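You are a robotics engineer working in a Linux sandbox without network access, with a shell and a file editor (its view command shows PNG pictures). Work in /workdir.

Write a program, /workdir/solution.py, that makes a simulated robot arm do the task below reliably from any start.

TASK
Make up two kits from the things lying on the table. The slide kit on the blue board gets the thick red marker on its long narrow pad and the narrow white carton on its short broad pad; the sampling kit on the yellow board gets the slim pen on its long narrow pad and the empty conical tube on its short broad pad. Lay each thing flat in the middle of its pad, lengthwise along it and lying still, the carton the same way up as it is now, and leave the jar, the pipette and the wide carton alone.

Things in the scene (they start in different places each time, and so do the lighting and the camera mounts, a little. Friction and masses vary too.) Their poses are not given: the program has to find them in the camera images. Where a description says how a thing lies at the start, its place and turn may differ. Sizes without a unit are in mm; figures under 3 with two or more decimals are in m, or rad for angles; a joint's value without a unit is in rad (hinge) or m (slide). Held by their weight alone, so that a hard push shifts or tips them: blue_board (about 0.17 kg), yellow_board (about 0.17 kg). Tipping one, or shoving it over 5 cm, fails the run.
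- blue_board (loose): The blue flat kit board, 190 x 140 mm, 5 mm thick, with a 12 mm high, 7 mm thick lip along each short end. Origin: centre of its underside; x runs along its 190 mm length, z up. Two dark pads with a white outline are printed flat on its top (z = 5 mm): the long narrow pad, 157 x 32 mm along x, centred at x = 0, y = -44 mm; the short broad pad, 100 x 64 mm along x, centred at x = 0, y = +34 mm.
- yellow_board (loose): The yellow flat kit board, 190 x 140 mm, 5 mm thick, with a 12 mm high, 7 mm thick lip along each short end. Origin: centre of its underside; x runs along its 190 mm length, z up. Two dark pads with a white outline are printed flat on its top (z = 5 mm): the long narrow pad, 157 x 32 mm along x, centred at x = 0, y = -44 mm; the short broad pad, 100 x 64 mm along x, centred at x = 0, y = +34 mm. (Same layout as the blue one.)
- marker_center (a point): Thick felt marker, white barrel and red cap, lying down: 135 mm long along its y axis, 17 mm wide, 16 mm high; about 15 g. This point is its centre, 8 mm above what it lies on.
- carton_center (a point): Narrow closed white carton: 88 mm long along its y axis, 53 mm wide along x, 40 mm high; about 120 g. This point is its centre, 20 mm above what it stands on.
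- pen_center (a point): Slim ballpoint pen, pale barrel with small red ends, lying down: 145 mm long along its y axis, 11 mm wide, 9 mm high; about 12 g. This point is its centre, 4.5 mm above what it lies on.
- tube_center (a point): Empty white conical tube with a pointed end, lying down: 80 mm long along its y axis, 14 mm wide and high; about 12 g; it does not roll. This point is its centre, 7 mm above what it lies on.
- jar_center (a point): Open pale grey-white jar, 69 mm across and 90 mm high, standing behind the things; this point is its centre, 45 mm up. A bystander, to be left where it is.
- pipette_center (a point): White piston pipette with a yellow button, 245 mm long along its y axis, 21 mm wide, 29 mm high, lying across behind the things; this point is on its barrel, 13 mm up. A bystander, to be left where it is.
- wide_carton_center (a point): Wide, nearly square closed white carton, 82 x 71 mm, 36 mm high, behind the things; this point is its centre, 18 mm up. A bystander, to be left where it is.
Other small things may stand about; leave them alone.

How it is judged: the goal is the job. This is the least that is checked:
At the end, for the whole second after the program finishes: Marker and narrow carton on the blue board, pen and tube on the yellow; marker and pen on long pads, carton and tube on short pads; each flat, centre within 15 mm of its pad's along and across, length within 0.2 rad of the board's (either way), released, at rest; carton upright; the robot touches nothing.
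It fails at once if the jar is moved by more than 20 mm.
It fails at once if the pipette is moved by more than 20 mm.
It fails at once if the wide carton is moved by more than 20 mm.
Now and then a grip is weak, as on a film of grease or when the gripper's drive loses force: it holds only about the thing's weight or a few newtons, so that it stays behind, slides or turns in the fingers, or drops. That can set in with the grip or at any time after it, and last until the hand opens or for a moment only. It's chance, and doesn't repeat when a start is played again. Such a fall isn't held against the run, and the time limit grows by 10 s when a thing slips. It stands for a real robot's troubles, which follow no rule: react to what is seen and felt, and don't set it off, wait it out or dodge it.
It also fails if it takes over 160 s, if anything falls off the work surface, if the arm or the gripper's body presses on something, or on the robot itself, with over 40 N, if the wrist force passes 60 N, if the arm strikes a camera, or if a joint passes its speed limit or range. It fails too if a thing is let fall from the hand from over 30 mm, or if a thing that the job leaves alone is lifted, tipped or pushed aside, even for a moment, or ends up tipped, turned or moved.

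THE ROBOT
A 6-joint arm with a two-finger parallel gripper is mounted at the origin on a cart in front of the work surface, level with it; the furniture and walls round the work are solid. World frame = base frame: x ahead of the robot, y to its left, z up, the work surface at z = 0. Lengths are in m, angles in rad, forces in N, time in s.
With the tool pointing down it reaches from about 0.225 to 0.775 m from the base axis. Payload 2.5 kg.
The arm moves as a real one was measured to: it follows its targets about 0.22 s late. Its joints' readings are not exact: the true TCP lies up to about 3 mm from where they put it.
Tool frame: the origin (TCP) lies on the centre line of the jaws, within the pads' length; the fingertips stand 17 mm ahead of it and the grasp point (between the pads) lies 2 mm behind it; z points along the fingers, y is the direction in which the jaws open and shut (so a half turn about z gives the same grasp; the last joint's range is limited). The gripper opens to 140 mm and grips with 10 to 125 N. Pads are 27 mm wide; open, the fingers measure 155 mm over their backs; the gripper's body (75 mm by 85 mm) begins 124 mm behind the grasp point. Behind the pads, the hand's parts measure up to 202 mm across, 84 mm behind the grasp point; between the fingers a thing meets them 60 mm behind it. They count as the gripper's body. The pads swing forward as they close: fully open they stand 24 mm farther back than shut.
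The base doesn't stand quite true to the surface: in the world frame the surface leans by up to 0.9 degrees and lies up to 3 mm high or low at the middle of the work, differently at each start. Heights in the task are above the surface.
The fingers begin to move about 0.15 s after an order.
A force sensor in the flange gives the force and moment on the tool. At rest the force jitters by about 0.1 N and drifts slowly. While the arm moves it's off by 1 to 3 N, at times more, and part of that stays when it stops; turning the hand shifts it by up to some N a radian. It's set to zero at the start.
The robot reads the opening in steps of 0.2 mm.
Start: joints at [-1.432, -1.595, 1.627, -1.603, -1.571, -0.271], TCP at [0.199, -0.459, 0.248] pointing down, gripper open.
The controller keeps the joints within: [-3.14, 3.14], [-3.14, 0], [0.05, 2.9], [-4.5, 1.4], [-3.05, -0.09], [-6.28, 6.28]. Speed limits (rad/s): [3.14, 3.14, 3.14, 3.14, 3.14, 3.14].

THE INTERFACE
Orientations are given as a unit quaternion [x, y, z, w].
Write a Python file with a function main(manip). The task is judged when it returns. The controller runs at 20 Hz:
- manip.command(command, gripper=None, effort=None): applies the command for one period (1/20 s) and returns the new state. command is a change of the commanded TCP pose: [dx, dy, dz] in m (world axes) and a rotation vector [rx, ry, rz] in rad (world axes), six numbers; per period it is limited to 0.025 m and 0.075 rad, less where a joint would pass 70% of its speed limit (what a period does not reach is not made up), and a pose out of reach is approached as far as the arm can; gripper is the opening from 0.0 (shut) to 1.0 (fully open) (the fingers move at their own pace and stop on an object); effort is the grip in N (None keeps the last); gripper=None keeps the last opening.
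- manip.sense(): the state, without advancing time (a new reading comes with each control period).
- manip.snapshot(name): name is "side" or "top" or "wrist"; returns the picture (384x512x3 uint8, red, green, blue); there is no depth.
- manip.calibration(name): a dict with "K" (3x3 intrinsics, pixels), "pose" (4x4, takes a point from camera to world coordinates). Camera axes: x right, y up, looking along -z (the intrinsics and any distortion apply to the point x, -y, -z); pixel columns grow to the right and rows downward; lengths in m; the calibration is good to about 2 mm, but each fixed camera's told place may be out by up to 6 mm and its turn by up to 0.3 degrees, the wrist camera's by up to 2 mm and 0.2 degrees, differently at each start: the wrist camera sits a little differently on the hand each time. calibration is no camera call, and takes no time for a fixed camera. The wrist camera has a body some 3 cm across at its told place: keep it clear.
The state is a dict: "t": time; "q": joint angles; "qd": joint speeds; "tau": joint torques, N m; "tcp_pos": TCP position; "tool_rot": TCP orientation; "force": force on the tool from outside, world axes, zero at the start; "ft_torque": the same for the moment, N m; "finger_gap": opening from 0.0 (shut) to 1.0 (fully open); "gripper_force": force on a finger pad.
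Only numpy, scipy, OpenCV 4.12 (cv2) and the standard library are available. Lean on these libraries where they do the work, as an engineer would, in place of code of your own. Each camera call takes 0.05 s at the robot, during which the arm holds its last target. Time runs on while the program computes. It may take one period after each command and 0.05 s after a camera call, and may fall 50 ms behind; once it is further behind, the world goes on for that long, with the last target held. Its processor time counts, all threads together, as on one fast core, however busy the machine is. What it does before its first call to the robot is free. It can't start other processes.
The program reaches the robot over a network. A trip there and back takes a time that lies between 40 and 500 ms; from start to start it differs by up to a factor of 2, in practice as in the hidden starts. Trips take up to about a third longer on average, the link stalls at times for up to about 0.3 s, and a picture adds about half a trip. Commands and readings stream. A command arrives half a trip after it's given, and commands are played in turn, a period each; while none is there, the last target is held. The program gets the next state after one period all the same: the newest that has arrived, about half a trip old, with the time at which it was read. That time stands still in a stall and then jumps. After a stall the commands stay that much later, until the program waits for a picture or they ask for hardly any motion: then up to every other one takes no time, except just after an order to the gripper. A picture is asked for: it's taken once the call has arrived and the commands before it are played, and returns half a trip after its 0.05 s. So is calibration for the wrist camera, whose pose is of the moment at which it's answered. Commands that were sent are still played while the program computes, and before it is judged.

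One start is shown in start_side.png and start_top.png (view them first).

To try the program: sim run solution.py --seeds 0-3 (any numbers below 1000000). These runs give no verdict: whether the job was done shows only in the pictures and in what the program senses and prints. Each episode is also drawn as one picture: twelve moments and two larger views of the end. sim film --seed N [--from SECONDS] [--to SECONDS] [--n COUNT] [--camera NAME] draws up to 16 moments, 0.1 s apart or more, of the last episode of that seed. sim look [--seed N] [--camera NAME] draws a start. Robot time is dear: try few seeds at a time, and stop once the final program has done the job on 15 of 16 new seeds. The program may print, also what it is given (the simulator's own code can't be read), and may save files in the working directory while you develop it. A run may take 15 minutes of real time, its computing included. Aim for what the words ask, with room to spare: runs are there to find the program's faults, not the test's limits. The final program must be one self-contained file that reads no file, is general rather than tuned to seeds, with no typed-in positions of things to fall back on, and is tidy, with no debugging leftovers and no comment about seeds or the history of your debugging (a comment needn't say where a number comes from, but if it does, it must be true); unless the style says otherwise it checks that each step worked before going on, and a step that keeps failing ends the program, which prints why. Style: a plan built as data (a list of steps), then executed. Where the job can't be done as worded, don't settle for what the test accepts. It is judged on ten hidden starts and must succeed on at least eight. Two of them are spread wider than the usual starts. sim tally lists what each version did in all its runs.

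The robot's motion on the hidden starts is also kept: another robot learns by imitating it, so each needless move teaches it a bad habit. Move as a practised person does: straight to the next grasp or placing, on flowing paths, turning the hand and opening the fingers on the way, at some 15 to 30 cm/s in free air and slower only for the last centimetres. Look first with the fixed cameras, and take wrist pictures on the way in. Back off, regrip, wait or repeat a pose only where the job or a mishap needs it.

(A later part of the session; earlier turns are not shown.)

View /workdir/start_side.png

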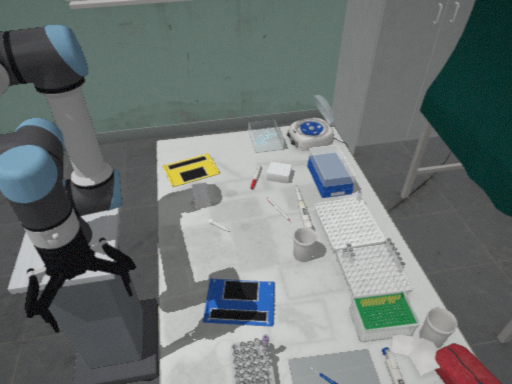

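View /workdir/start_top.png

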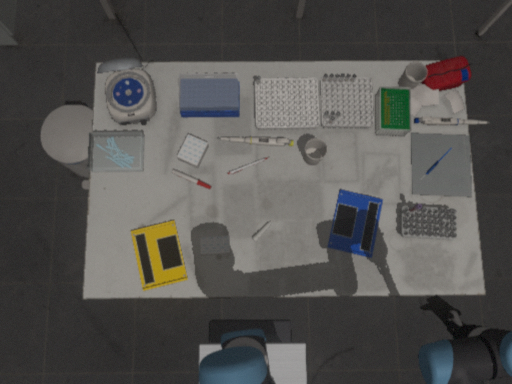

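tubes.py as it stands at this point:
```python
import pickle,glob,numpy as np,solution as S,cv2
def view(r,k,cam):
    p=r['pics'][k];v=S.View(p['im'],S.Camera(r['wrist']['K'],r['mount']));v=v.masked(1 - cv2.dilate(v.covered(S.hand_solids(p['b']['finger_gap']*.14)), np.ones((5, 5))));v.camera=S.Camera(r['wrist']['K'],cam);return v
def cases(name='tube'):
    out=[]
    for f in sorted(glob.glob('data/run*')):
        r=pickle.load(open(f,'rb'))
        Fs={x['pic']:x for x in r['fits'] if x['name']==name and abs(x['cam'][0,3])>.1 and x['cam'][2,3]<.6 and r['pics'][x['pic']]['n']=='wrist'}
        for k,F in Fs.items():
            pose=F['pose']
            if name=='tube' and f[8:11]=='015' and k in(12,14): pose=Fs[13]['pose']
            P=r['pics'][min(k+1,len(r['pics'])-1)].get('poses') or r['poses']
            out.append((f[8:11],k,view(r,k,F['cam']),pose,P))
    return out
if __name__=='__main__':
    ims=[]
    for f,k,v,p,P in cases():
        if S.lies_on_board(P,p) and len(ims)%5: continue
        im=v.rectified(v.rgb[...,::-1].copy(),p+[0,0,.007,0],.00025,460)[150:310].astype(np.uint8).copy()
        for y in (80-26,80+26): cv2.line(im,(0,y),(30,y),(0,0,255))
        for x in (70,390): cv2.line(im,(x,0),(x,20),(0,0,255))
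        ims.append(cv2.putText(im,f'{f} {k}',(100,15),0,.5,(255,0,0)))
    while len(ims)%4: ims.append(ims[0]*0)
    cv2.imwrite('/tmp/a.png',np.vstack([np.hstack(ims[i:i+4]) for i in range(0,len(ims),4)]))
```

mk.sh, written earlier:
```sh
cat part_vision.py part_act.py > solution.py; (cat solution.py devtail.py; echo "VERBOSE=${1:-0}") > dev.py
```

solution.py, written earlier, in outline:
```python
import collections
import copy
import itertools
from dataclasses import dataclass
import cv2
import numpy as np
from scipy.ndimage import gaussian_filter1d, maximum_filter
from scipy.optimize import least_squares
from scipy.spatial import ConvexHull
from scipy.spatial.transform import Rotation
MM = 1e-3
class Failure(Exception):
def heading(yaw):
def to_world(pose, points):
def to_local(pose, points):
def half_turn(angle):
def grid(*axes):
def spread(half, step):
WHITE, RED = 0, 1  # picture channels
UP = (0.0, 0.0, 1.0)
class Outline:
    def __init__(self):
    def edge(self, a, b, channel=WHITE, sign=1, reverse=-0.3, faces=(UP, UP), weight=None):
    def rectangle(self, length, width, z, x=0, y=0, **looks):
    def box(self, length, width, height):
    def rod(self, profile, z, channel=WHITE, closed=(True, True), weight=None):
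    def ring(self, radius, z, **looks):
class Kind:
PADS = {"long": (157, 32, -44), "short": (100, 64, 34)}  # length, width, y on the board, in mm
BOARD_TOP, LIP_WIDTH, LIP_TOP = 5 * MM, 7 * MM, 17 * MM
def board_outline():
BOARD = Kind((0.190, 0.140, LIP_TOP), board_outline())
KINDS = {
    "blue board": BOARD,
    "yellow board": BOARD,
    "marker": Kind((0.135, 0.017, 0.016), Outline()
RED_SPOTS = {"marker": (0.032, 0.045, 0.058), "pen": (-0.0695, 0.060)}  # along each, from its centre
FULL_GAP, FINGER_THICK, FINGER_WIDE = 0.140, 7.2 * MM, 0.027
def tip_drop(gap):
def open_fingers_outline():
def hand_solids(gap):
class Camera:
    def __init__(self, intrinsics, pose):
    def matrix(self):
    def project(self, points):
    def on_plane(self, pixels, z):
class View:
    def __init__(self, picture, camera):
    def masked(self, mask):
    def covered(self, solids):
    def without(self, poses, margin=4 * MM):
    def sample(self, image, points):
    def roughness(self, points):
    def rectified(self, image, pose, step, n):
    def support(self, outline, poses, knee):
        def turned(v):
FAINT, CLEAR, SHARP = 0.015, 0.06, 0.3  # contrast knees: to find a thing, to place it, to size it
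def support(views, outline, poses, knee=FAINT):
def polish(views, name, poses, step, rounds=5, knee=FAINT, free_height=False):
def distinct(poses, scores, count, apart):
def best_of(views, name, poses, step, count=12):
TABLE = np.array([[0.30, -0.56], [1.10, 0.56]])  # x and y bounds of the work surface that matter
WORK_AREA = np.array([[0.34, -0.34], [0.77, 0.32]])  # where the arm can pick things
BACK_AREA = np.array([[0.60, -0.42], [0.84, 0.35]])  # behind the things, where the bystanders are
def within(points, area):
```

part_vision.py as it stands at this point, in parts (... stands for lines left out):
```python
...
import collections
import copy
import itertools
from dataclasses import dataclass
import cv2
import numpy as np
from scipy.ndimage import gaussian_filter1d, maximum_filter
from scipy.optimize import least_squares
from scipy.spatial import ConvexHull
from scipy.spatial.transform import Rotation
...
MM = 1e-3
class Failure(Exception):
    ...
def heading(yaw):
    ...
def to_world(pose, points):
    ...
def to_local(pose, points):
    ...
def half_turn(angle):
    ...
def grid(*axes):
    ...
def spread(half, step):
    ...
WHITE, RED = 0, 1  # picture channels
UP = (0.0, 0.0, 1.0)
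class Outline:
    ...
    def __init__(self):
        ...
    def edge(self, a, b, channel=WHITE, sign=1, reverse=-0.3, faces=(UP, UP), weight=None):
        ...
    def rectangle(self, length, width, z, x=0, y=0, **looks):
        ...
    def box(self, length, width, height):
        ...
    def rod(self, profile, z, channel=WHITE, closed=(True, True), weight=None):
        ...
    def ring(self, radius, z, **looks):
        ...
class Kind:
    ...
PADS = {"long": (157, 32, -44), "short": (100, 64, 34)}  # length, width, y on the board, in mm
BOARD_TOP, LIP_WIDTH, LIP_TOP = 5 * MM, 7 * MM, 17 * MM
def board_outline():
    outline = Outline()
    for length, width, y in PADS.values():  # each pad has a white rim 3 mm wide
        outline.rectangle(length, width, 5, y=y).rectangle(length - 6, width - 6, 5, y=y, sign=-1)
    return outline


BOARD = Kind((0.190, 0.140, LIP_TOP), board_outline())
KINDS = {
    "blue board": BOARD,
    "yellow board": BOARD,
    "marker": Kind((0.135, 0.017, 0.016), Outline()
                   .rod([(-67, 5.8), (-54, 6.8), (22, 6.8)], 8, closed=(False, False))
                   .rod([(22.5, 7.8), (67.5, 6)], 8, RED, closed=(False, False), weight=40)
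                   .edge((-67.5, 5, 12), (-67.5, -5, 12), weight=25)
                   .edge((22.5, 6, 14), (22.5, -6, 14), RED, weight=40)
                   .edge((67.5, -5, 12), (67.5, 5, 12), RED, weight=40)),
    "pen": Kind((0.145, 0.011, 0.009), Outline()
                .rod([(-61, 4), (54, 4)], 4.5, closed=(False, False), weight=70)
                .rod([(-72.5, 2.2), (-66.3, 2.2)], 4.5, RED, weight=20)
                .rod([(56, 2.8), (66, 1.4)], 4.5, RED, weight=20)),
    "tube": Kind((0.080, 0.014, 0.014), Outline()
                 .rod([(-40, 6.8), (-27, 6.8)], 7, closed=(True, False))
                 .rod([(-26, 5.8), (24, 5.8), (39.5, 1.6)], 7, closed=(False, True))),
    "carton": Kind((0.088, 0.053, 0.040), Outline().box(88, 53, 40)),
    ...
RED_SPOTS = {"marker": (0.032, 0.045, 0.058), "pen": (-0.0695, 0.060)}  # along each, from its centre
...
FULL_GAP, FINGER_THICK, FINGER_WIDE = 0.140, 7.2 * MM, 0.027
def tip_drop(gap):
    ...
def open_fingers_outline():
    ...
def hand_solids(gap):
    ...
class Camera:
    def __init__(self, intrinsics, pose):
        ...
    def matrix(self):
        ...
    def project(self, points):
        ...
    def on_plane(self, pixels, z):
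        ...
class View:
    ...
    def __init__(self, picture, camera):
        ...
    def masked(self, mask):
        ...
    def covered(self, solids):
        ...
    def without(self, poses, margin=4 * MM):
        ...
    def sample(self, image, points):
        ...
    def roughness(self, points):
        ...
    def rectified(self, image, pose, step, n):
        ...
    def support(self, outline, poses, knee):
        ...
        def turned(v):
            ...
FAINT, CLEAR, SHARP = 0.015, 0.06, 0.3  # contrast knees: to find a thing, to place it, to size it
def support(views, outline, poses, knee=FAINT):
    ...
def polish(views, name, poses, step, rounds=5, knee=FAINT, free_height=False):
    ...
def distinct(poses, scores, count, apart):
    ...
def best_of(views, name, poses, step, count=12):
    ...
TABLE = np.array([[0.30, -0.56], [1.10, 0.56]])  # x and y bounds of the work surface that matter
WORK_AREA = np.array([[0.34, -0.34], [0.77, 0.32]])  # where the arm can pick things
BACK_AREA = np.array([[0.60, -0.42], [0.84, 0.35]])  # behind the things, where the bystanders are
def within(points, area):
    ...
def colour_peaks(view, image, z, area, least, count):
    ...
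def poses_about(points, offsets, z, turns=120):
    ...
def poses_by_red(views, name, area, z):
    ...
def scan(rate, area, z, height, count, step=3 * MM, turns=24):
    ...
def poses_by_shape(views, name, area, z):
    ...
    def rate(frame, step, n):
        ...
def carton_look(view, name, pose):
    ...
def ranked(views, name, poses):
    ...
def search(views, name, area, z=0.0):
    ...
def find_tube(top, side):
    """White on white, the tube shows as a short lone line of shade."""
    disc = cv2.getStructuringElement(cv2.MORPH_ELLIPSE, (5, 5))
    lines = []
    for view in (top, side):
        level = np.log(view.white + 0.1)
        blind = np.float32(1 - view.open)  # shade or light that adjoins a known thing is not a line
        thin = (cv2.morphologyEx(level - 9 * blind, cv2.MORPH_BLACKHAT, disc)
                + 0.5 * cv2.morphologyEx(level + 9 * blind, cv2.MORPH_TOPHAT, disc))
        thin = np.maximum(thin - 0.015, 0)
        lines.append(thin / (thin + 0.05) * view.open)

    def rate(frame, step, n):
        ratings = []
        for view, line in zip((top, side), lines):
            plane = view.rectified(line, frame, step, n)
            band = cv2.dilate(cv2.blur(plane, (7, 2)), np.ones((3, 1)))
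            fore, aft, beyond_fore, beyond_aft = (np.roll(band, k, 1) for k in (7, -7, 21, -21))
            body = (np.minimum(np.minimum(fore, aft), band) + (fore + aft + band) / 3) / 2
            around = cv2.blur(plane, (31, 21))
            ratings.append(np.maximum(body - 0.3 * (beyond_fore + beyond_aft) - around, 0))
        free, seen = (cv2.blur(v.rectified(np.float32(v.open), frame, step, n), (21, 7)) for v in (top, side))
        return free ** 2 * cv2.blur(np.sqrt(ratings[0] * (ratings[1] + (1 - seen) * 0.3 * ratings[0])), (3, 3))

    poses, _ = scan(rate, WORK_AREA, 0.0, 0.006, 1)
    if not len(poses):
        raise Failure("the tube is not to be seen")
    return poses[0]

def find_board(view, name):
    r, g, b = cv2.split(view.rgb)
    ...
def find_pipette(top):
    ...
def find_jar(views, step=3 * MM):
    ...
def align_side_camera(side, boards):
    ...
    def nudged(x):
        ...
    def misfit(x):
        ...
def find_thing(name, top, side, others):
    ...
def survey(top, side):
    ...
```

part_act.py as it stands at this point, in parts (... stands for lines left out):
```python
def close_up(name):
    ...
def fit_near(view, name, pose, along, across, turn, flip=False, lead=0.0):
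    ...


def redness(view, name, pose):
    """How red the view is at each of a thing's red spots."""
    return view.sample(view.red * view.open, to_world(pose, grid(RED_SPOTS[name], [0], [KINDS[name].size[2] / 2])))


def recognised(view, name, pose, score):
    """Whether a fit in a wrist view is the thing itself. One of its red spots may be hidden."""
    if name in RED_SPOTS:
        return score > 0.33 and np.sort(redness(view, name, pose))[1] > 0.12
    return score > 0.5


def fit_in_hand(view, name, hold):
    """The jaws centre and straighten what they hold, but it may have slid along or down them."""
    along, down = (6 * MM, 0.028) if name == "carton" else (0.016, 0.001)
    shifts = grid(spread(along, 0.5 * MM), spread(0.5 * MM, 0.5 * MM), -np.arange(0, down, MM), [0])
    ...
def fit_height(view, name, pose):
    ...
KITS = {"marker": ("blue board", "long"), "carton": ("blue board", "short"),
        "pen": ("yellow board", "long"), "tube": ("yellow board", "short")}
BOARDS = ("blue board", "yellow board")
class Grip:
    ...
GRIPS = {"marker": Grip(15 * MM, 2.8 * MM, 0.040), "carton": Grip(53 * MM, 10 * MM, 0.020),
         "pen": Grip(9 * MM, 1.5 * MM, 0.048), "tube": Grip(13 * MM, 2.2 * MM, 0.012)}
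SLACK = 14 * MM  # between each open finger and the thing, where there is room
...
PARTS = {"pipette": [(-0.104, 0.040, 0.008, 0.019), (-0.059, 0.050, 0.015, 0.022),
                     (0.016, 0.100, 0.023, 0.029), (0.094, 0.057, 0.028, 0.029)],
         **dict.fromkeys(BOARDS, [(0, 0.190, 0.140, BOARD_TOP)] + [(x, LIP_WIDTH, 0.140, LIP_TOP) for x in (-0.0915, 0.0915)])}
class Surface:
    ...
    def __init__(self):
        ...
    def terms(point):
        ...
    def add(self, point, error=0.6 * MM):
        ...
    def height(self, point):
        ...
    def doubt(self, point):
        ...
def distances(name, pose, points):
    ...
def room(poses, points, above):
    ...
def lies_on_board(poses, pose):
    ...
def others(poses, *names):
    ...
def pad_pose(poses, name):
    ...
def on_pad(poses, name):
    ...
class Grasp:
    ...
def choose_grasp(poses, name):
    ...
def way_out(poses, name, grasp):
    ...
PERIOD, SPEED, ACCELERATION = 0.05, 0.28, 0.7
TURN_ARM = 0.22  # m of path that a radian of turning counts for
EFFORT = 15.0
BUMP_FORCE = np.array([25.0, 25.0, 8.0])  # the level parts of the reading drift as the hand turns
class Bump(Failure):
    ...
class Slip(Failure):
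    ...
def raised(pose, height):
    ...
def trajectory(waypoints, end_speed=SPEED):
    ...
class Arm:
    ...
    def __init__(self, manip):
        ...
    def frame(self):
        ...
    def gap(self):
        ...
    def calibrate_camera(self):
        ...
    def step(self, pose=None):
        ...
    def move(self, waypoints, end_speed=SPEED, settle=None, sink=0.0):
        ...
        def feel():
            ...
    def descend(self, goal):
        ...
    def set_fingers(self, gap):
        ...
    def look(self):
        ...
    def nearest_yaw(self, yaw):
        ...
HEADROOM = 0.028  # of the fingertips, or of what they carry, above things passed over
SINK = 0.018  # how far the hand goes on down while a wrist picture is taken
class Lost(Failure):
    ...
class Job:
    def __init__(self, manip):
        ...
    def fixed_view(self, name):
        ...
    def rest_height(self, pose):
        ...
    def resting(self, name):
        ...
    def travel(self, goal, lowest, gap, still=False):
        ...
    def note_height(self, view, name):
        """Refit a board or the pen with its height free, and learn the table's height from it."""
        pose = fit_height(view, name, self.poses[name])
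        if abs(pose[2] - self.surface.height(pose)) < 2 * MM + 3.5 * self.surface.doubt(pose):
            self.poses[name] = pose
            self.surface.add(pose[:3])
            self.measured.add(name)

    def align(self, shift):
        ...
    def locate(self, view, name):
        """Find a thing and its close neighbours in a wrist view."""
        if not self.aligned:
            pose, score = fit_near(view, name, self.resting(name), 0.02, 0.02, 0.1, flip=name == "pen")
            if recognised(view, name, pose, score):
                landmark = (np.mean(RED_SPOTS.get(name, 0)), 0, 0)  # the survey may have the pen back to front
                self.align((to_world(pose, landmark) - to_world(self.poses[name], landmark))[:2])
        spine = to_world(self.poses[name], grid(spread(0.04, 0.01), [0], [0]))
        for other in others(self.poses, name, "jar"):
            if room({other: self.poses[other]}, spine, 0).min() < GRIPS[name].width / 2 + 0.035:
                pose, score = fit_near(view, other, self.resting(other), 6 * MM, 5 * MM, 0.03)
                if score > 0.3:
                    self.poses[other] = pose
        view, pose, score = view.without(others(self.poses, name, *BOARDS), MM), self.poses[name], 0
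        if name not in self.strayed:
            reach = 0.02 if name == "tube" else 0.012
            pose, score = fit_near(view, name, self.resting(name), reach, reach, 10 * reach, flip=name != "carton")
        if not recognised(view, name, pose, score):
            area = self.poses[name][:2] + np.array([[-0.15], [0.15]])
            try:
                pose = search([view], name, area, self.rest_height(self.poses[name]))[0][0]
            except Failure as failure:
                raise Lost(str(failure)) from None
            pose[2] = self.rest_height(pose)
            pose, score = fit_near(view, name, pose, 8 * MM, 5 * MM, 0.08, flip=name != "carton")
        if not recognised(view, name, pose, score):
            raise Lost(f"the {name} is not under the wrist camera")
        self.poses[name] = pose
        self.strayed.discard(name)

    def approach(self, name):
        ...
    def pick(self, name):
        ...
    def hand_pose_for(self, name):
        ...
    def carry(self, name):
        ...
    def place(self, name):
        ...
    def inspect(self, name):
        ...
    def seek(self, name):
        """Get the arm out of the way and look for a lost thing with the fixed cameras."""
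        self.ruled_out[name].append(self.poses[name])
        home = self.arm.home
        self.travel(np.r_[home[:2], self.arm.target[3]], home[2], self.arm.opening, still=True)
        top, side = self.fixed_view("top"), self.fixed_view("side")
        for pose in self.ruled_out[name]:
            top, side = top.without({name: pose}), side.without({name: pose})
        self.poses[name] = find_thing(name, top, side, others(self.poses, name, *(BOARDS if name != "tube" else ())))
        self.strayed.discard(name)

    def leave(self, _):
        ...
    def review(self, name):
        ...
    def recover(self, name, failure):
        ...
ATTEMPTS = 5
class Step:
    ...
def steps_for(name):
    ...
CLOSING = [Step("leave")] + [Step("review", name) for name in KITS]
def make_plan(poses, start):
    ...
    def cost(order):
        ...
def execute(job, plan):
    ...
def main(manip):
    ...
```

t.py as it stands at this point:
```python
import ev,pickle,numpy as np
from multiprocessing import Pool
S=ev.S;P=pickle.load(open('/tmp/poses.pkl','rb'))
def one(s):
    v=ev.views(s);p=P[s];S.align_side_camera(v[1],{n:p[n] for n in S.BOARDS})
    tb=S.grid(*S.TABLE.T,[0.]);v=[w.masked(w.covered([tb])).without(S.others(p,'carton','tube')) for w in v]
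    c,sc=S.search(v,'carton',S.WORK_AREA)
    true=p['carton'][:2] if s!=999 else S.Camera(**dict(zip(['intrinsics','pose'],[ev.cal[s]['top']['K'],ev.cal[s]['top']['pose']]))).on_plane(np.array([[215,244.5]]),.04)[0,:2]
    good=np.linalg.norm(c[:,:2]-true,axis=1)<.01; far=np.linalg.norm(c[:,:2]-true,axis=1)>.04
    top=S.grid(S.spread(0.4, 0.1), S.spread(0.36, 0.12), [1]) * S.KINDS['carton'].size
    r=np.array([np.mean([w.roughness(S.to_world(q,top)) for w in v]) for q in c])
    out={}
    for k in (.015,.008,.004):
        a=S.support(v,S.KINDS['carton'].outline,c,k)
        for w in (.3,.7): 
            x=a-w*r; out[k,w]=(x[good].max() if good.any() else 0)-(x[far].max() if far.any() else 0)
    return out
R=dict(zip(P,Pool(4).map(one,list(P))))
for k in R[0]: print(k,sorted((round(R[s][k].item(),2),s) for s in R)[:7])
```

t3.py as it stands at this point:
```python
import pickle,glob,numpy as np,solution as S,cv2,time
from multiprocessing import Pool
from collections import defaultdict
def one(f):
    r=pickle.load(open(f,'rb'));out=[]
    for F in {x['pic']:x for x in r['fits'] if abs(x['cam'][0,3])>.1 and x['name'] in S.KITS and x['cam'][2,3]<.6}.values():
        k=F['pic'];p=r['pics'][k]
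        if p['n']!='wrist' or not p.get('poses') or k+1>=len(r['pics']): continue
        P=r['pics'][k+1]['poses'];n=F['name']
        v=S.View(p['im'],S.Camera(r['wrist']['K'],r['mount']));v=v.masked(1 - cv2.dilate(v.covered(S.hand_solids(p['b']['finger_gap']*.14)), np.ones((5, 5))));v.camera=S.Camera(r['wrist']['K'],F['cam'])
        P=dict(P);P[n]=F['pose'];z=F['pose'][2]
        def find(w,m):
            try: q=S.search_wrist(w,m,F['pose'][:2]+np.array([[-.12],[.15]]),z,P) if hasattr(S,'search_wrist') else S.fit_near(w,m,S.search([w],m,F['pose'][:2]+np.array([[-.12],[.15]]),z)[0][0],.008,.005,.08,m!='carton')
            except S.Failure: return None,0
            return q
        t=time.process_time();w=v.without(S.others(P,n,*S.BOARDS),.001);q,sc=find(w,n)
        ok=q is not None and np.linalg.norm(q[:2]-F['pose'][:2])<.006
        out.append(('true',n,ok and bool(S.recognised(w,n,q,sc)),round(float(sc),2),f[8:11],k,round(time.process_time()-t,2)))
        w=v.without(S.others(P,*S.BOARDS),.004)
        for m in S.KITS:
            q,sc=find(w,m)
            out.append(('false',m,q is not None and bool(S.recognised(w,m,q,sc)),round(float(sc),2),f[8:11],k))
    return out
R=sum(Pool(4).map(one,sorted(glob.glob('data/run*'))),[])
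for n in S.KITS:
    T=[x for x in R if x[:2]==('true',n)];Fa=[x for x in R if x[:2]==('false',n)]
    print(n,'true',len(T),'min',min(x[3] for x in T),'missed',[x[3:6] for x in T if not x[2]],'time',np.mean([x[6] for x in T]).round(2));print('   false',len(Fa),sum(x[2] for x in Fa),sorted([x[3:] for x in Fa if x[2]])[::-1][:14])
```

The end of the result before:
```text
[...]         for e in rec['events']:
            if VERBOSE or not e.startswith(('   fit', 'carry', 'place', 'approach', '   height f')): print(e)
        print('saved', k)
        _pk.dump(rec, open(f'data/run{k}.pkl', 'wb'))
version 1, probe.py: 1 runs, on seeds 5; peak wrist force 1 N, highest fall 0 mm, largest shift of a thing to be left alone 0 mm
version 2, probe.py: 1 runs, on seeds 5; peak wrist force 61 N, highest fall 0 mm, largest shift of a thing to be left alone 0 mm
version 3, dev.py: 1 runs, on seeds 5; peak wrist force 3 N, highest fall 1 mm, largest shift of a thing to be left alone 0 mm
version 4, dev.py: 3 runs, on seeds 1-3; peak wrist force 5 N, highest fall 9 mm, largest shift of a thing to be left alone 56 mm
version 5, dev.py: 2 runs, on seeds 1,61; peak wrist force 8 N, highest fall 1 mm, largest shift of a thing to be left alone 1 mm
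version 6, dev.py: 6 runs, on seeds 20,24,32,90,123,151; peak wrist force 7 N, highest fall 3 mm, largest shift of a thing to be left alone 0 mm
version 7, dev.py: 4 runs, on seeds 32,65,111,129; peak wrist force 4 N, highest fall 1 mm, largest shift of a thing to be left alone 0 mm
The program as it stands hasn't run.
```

```bash
cd /workdir; export OMP_NUM_THREADS=1 OPENBLAS_NUM_THREADS=1; python3 tubes.py; nproc
```

View /tmp/a.png

```text
1
```

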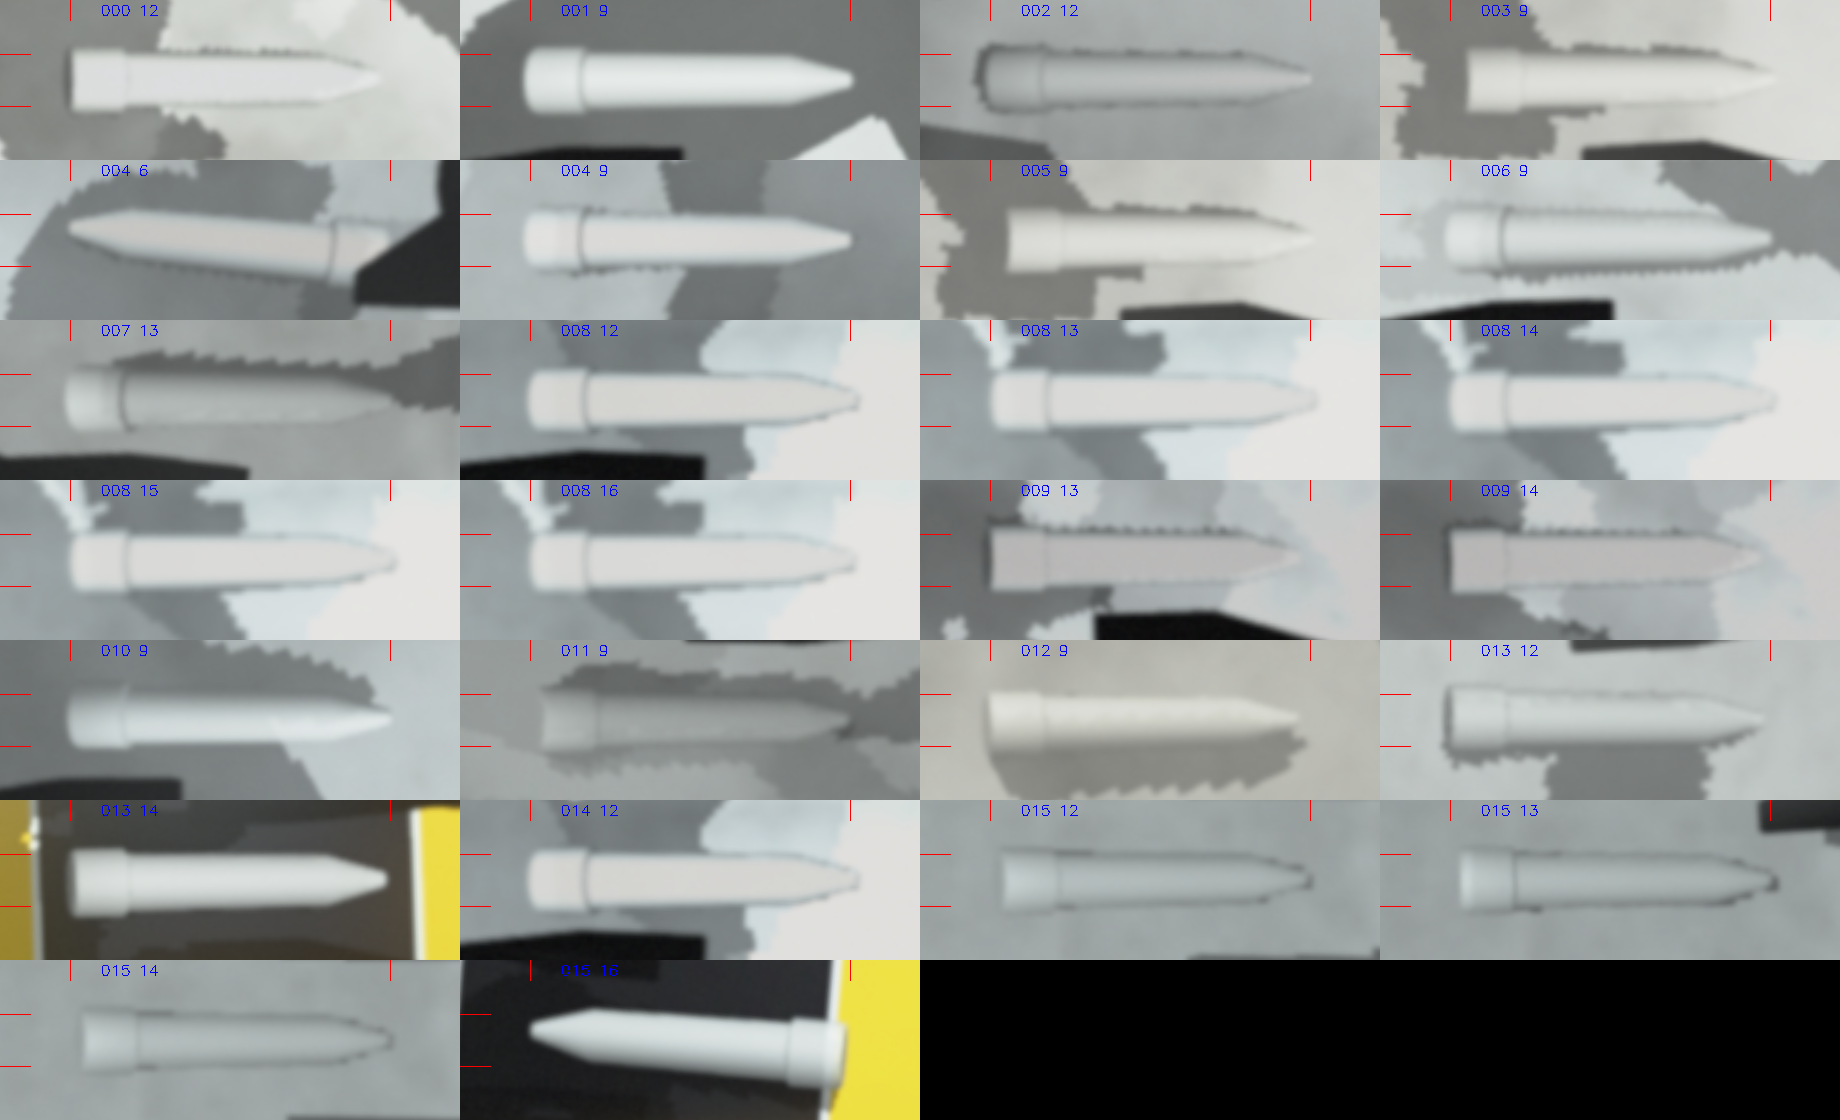

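```bash
cd /workdir; export OMP_NUM_THREADS=1 OPENBLAS_NUM_THREADS=1
cat > t4.py <<'E'
import numpy as np,solution as S,tubes,sys
from solution import Outline,Kind
C=[c for c in tubes.cases() if not(c[0]=='004' and c[1]==6) and not (c[0]=='008' and c[1]>12) and not S.lies_on_board(c[4],c[3])]
def base(rev=-.3,w=None):
    return Outline().rod([(-40,6.8),(-27,6.8)],7,closed=(True,False)).rod([(-26,5.8),(24,5.8),(39.5,1.6)],7,closed=(False,True))
def shade(o,r=4.2,w=40,z=11):
    return o.rod([(-24,r),(22,r)],z,closed=(False,False),weight=w)
def cone(w):
    return Outline().rod([(-40,6.8),(-27,6.8)],7,closed=(True,False),weight=w).rod([(-26,5.8),(24,5.8)],7,closed=(False,False)).rod([(24,5.8),(39.5,1.6)],7,closed=(False,False),weight=w).edge((39.5,-2,7),(39.5,2,7),weight=10)
def over(o,w=-14):
    for s in(-1,1):
        o.edge((32,s*6,7),(52,s*6,7),sign=-s,weight=w,reverse=0);o.edge((-44,s*6.5,7),(-60,s*6.5,7),sign=s,weight=w,reverse=0)
    return o
M={'base':base(),'shade':shade(base()),'cone':cone(32),'cone+shade':shade(cone(32)),'cone+shade3':shade(cone(32),3,30,12),'cone+over':over(cone(32)),'all':over(shade(cone(32))),'all2':over(shade(cone(25),w=30),-20)}
for nm,o in M.items():
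    S.KINDS['tube']=Kind((.08,.014,.014),o);T=[];L=[];W=[];D=[]
    for f,k,v,p,P in C:
        v=v.without(S.others(P,'tube',*S.BOARDS),.001)
        q,s=S.fit_near(v,'tube',p,.004,.002,.03);T.append(s);D.append(S.to_local(p,q[:3])[:2])
        sh=S.grid(S.spread(.02,.002),S.spread(.025,.00125),[0],S.spread(.2,.04));ps=np.c_[S.to_world(q,sh[:,:3]),q[3]+sh[:,3]];ps=np.r_[ps,ps+[0,0,0,np.pi]]
        ps,sc=S.best_of([v],'tube',ps,.001,count=30);d=np.abs(S.to_local(q,ps[:,:3]));bad=(d[:,0]>.006)|(d[:,1]>.003);L.append(sc[bad].max())
        w=v.without({'tube':q});ps,sc=S.search([w],'tube',q[:2]+np.array([[-.15],[.15]]),q[2]);W.append(sc[0])
    T,L,W=map(np.array,(T,L,W))
    print(nm,'true',np.sort(T)[:4].round(2),'local margin',np.sort(T-L)[:4].round(2),'wide false',np.sort(W)[::-1][:5].round(2),'wide margin',np.sort(T-W)[:3].round(2),'d',(np.abs(D).max(0)*1e3).round(1))
E
python3 t4.py
```

```text
base true [0.48 0.49 0.56 0.59] local margin [-0.02 -0.02  0.02  0.02] wide false [0.69 0.53 0.52 0.52 0.52] wide margin [-0.04 -0.04 -0.03] d [1.1 0.4]
shade true [0.55 0.56 0.59 0.6 ] local margin [0.   0.01 0.02 0.02] wide false [0.58 0.54 0.53 0.53 0.52] wide margin [0.02 0.03 0.08] d [2.6 0.3]
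cone true [0.5  0.52 0.57 0.61] local margin [0.   0.02 0.03 0.05] wide false [0.73 0.55 0.53 0.52 0.5 ] wide margin [-0.07 -0.03 -0.01] d [2.9 0.4]
cone+shade true [0.55 0.56 0.6  0.6 ] local margin [0.03 0.04 0.04 0.05] wide false [0.63 0.54 0.53 0.52 0.51] wide margin [0.02 0.03 0.04] d [2.7 0.3]
cone+shade3 true [0.52 0.53 0.53 0.54] local margin [0.01 0.02 0.04 0.05] wide false [0.64 0.52 0.52 0.5  0.5 ] wide margin [-0.    0.01  0.02] d [2.7 0.5]
cone+over true [0.49 0.51 0.56 0.6 ] local margin [-0.    0.03  0.03  0.04] wide false [0.64 0.55 0.5  0.5  0.49] wide margin [-0.01  0.    0.05] d [3.6 0.4]
all true [0.54 0.56 0.59 0.6 ] local margin [0.02 0.03 0.03 0.03] wide false [0.56 0.54 0.53 0.5  0.5 ] wide margin [0.05 0.06 0.09] d [2.7 0.2]
all2 true [0.53 0.55 0.58 0.59] local margin [0.   0.03 0.03 0.03] wide false [0.54 0.49 0.48 0.48 0.48] wide margin [0.05 0.06 0.11] d [4.7 0.4]
```

```bash
cd /workdir; export OMP_NUM_THREADS=1 OPENBLAS_NUM_THREADS=1
cat > t5.py <<'E'
exec(open('t4.py').read().split("for nm,o in")[0])
import cv2
o=M['all'];S.KINDS['tube']=Kind((.08,.014,.014),o);ims=[]
for f,k,v,p,P in C:
    v=v.without(S.others(P,'tube',*S.BOARDS),.001)
    q,s=S.fit_near(v,'tube',p,.004,.002,.03)
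    sh=S.grid(S.spread(.02,.002),S.spread(.025,.00125),[0],S.spread(.2,.04));ps=np.c_[S.to_world(q,sh[:,:3]),q[3]+sh[:,3]];ps=np.r_[ps,ps+[0,0,0,np.pi]]
    ps,sc=S.best_of([v],'tube',ps,.001,count=30);d=np.abs(S.to_local(q,ps[:,:3]));bad=(d[:,0]>.006)|(d[:,1]>.003);i=np.argmax(sc*bad)
    w=v.without({'tube':q});pw,sw=S.search([w],'tube',q[:2]+np.array([[-.15],[.15]]),q[2])
    print(f,k,round(s,2),round(sc[i],2),(S.to_local(q,ps[i,:3])[:2]*1e3).round(1),round(np.cos(ps[i,3]-q[3])),round(sw[0],2))
    im=v.rectified(v.rgb[...,::-1].copy(),pw[0]+[0,0,.007,0],.0003,400)[140:260].astype(np.uint8).copy()
    ims.append(cv2.putText(im,f'{f} {k} {sw[0]:.2f}',(100,15),0,.5,(0,0,255)))
while len(ims)%4: ims.append(ims[0]*0)
cv2.imwrite('/tmp/a.png',np.vstack([np.hstack(ims[i:i+4]) for i in range(0,len(ims),4)]))
E
python3 t5.py
```

View /tmp/a.png

```text
000 12 0.69 0.63 [-6.4  0. ] 1 0.41
001 9 0.83 0.71 [-10.7   0.1] -1 0.46
002 12 0.71 0.62 [-6.  0.] 1 0.43
003 9 0.63 0.59 [-15.3   0.3] 1 0.54
004 9 0.8 0.65 [-12.2  -0.3] -1 0.34
005 9 0.62 0.59 [-15.2   0.5] 1 0.53
006 9 0.74 0.61 [-11.5   0.1] -1 0.45
007 13 0.72 0.57 [-7.2  0.2] 1 0.41
008 12 0.73 0.62 [-7.2  0. ] 1 0.46
009 13 0.61 0.53 [-8.7 -0.2] 1 0.4
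009 14 0.6 0.55 [-8.   0.1] 1 0.43
010 9 0.78 0.67 [-6.6  0.4] 1 0.43
011 9 0.69 0.56 [-9.  -0.2] 1 0.37
012 9 0.67 0.58 [-8.8 -0. ] 1 0.36
013 12 0.66 0.58 [-7.1 -0.1] 1 0.56
014 12 0.73 0.62 [-7.  -0.1] 1 0.46
015 12 0.56 0.51 [6.1 0.7] 1 0.5
015 13 0.59 0.56 [-7.2  0. ] 1 0.47
015 14 0.54 0.52 [ 6.1 -0.8] 1 0.5
```

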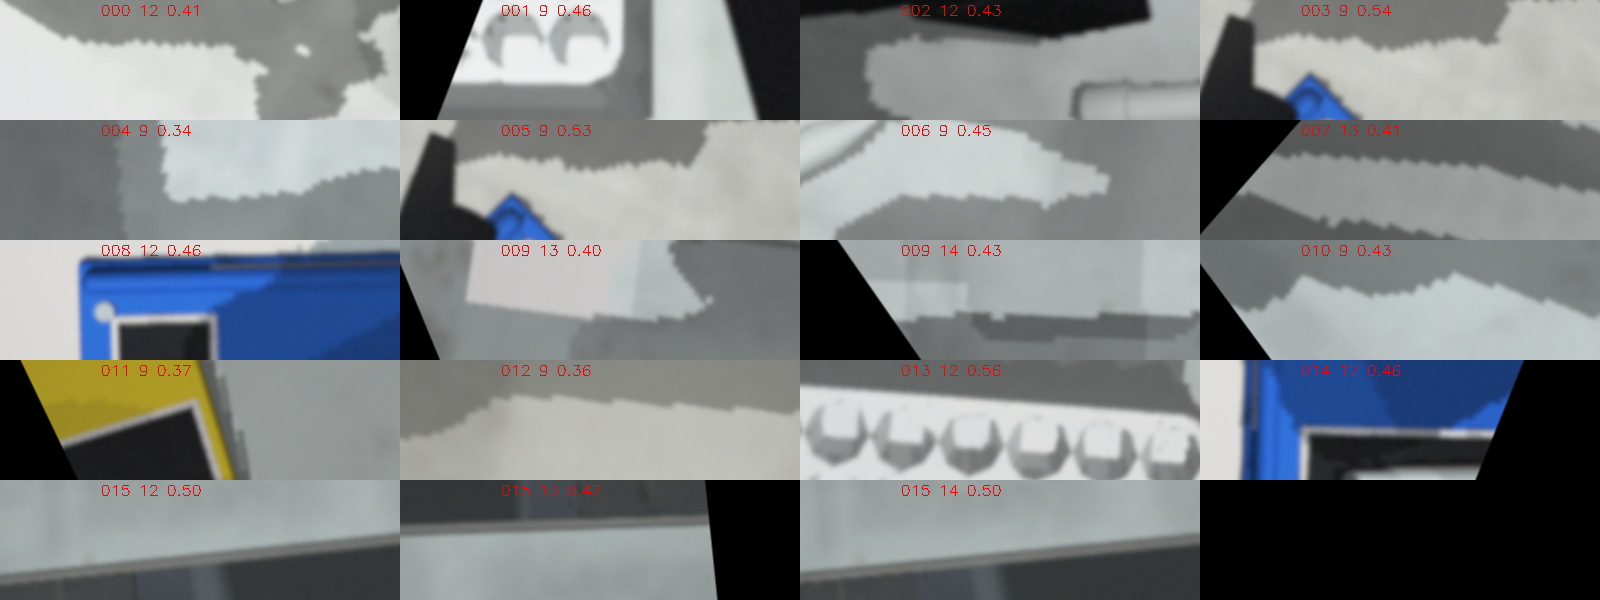

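```bash
cd /workdir; export OMP_NUM_THREADS=1 OPENBLAS_NUM_THREADS=1
python3 - <<'E'
v=open('part_vision.py').read();a=open('part_act.py').read()
old=v[v.index('    "tube": Kind('):v.index('    "carton": Kind(')]
v=v.replace(old,'    "tube": Kind((0.080, 0.014, 0.014), tube_outline()),\n')
v=v.replace('''BOARD = Kind(''','''def tube_outline():
    outline = (Outline().rod([(-40, 6.8), (-27, 6.8)], 7, closed=(True, False), weight=32)
               .rod([(-26, 5.8), (24, 5.8)], 7, closed=(False, False))
               .rod([(24, 5.8), (39.5, 1.6)], 7, closed=(False, False), weight=32)
               .edge((39.5, -2, 7), (39.5, 2, 7), weight=10)
               .rod([(-24, 4.2), (22, 4.2)], 11, closed=(False, False), weight=40))  # its flanks are shaded
    for side in (-1, 1):  # an edge that runs on past an end counts against the tube
        outline.edge((32, side * 6, 7), (52, side * 6, 7), sign=-side, reverse=0, weight=-14)
        outline.edge((-44, side * 6.5, 7), (-60, side * 6.5, 7), sign=side, reverse=0, weight=-14)
    return outline


BOARD = Kind(''')
v=v.replace('    return poses[0]\n\ndef find_board','    return poses[0]\n\n\ndef find_board')
a=a.replace('''def recognised(view, name, pose, score):
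    """Whether a fit in a wrist view is the thing itself. One of its red spots may be hidden."""
    if name in RED_SPOTS:
        return score > 0.33 and np.sort(redness(view, name, pose))[1] > 0.12
    return score > 0.5
''','''def recognised(view, name, pose, score, expected=True):
    """Whether a fit in a wrist view is the thing itself. One of its red spots may be hidden; a
    plain white thing must be clearer if it was not expected there."""
    if name in RED_SPOTS:
        return score > 0.33 and np.sort(redness(view, name, pose))[1] > 0.12
    return score > (0.46 if expected else 0.57)
''')
old=a[a.index("        view, pose, score = view.without(others(self.poses, name, *BOARDS), MM)"):a.index("        self.poses[name] = pose\n        self.strayed.discard(name)")]
a=a.replace(old,'''        view, found = view.without(others(self.poses, name, *BOARDS), MM), False
        if name not in self.strayed:
            reach = 0.02 if name == "tube" else 0.012
            pose, score = fit_near(view, name, self.resting(name), reach, reach, 10 * reach, flip=name != "carton")
            found = recognised(view, name, pose, score)
        if not found:
            area = np.clip(self.poses[name][:2] + np.array([[-0.15], [0.15]]), *REACH)
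            try:
                pose = search([view], name, area, self.rest_height(self.poses[name]))[0][0]
            except Failure as failure:
                raise Lost(str(failure)) from None
            pose[2] = self.rest_height(pose)
            pose, score = fit_near(view, name, pose, 8 * MM, 5 * MM, 0.08, flip=name != "carton")
            if not recognised(view, name, pose, score, expected=False):
                raise Lost(f"the {name} is not under the wrist camera")
''')
a=a.replace('''        self.ruled_out[name].append(self.poses[name])
''','''        if name not in self.strayed:
            self.ruled_out[name].append(self.poses[name])
''')
a=a.replace('*REACH','*WORK_AREA')
open('part_vision.py','w').write(v);open('part_act.py','w').write(a)
E
sh mk.sh
python3 - <<'E'
import pickle,numpy as np
P=pickle.load(open('/tmp/poses.pkl','rb'))
P=list(P.values()) if isinstance(P,dict) else P
print(type(P[0]))
for n in ('blue board','yellow board','jar','pipette','wide carton','carton'):
    A=np.array([p[n] for p in P]);print(n,A.min(0).round(2),A.max(0).round(2))
E
sed -i 's/S.recognised(w,n,q,sc)/S.recognised(w,n,q,sc,False)/; s/S.recognised(w,m,q,sc)/S.recognised(w,m,q,sc,False)/; s/F\[.pose.\]\[:2\]+np.array(\[\[-.12\],\[.15\]\])/np.clip(F["pose"][:2]+np.array([[-.12],[.15]]),*S.WORK_AREA)/g' t3.py; python3 t3.py
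```

```text
<class 'dict'>
blue board [ 0.4  -0.36  0.   -0.  ] [0.64 0.42 0.   6.28]
yellow board [ 0.4  -0.37  0.    2.84] [0.65 0.42 0.   3.44]
jar [ 0.63 -0.38  0.   -0.16] [ 0.91 -0.11  0.    0.16]
pipette [ 0.68 -0.17  0.    4.33] [0.81 0.14 0.   5.2 ]
wide carton [ 0.67  0.17  0.   -0.14] [0.79 0.27 0.   3.13]
carton [ 0.4  -0.25  0.   -0.23] [0.7  0.24 0.   3.24]
marker true 21 min 0.0 missed [(0.0, '006', 14), (0.0, '007', 11), (0.0, '007', 12), (0.29, '012', 14), (0.0, '013', 11)] time 0.03
   false 90 1 [(0.35, '012', 12)]
carton true 21 min 0.32 missed [(0.32, '006', 8), (0.43, '009', 7), (0.34, '012', 5)] time 0.09
   false 90 6 [(0.66, '010', 8), (0.65, '014', 8), (0.65, '008', 8), (0.65, '006', 3), (0.63, '007', 5), (0.57, '010', 11)]
pen true 21 min 0.0 missed [(0.0, '007', 5), (0.0, '009', 6), (0.0, '010', 8), (0.0, '011', 8), (0.0, '013', 8), (0.0, '015', 8)] time 0.02
   false 90 1 [(0.34, '006', 3)]
tube true 27 min 0.37 missed [(0.42, '009', 16), (0.44, '011', 11), (0.52, '013', 14), (0.56, '015', 12), (0.55, '015', 14), (0.44, '015', 16), (0.39, '015', 17), (0.37, '015', 19)] time 0.05
   false 90 2 [(0.6, '009', 9), (0.59, '015', 5)]
```

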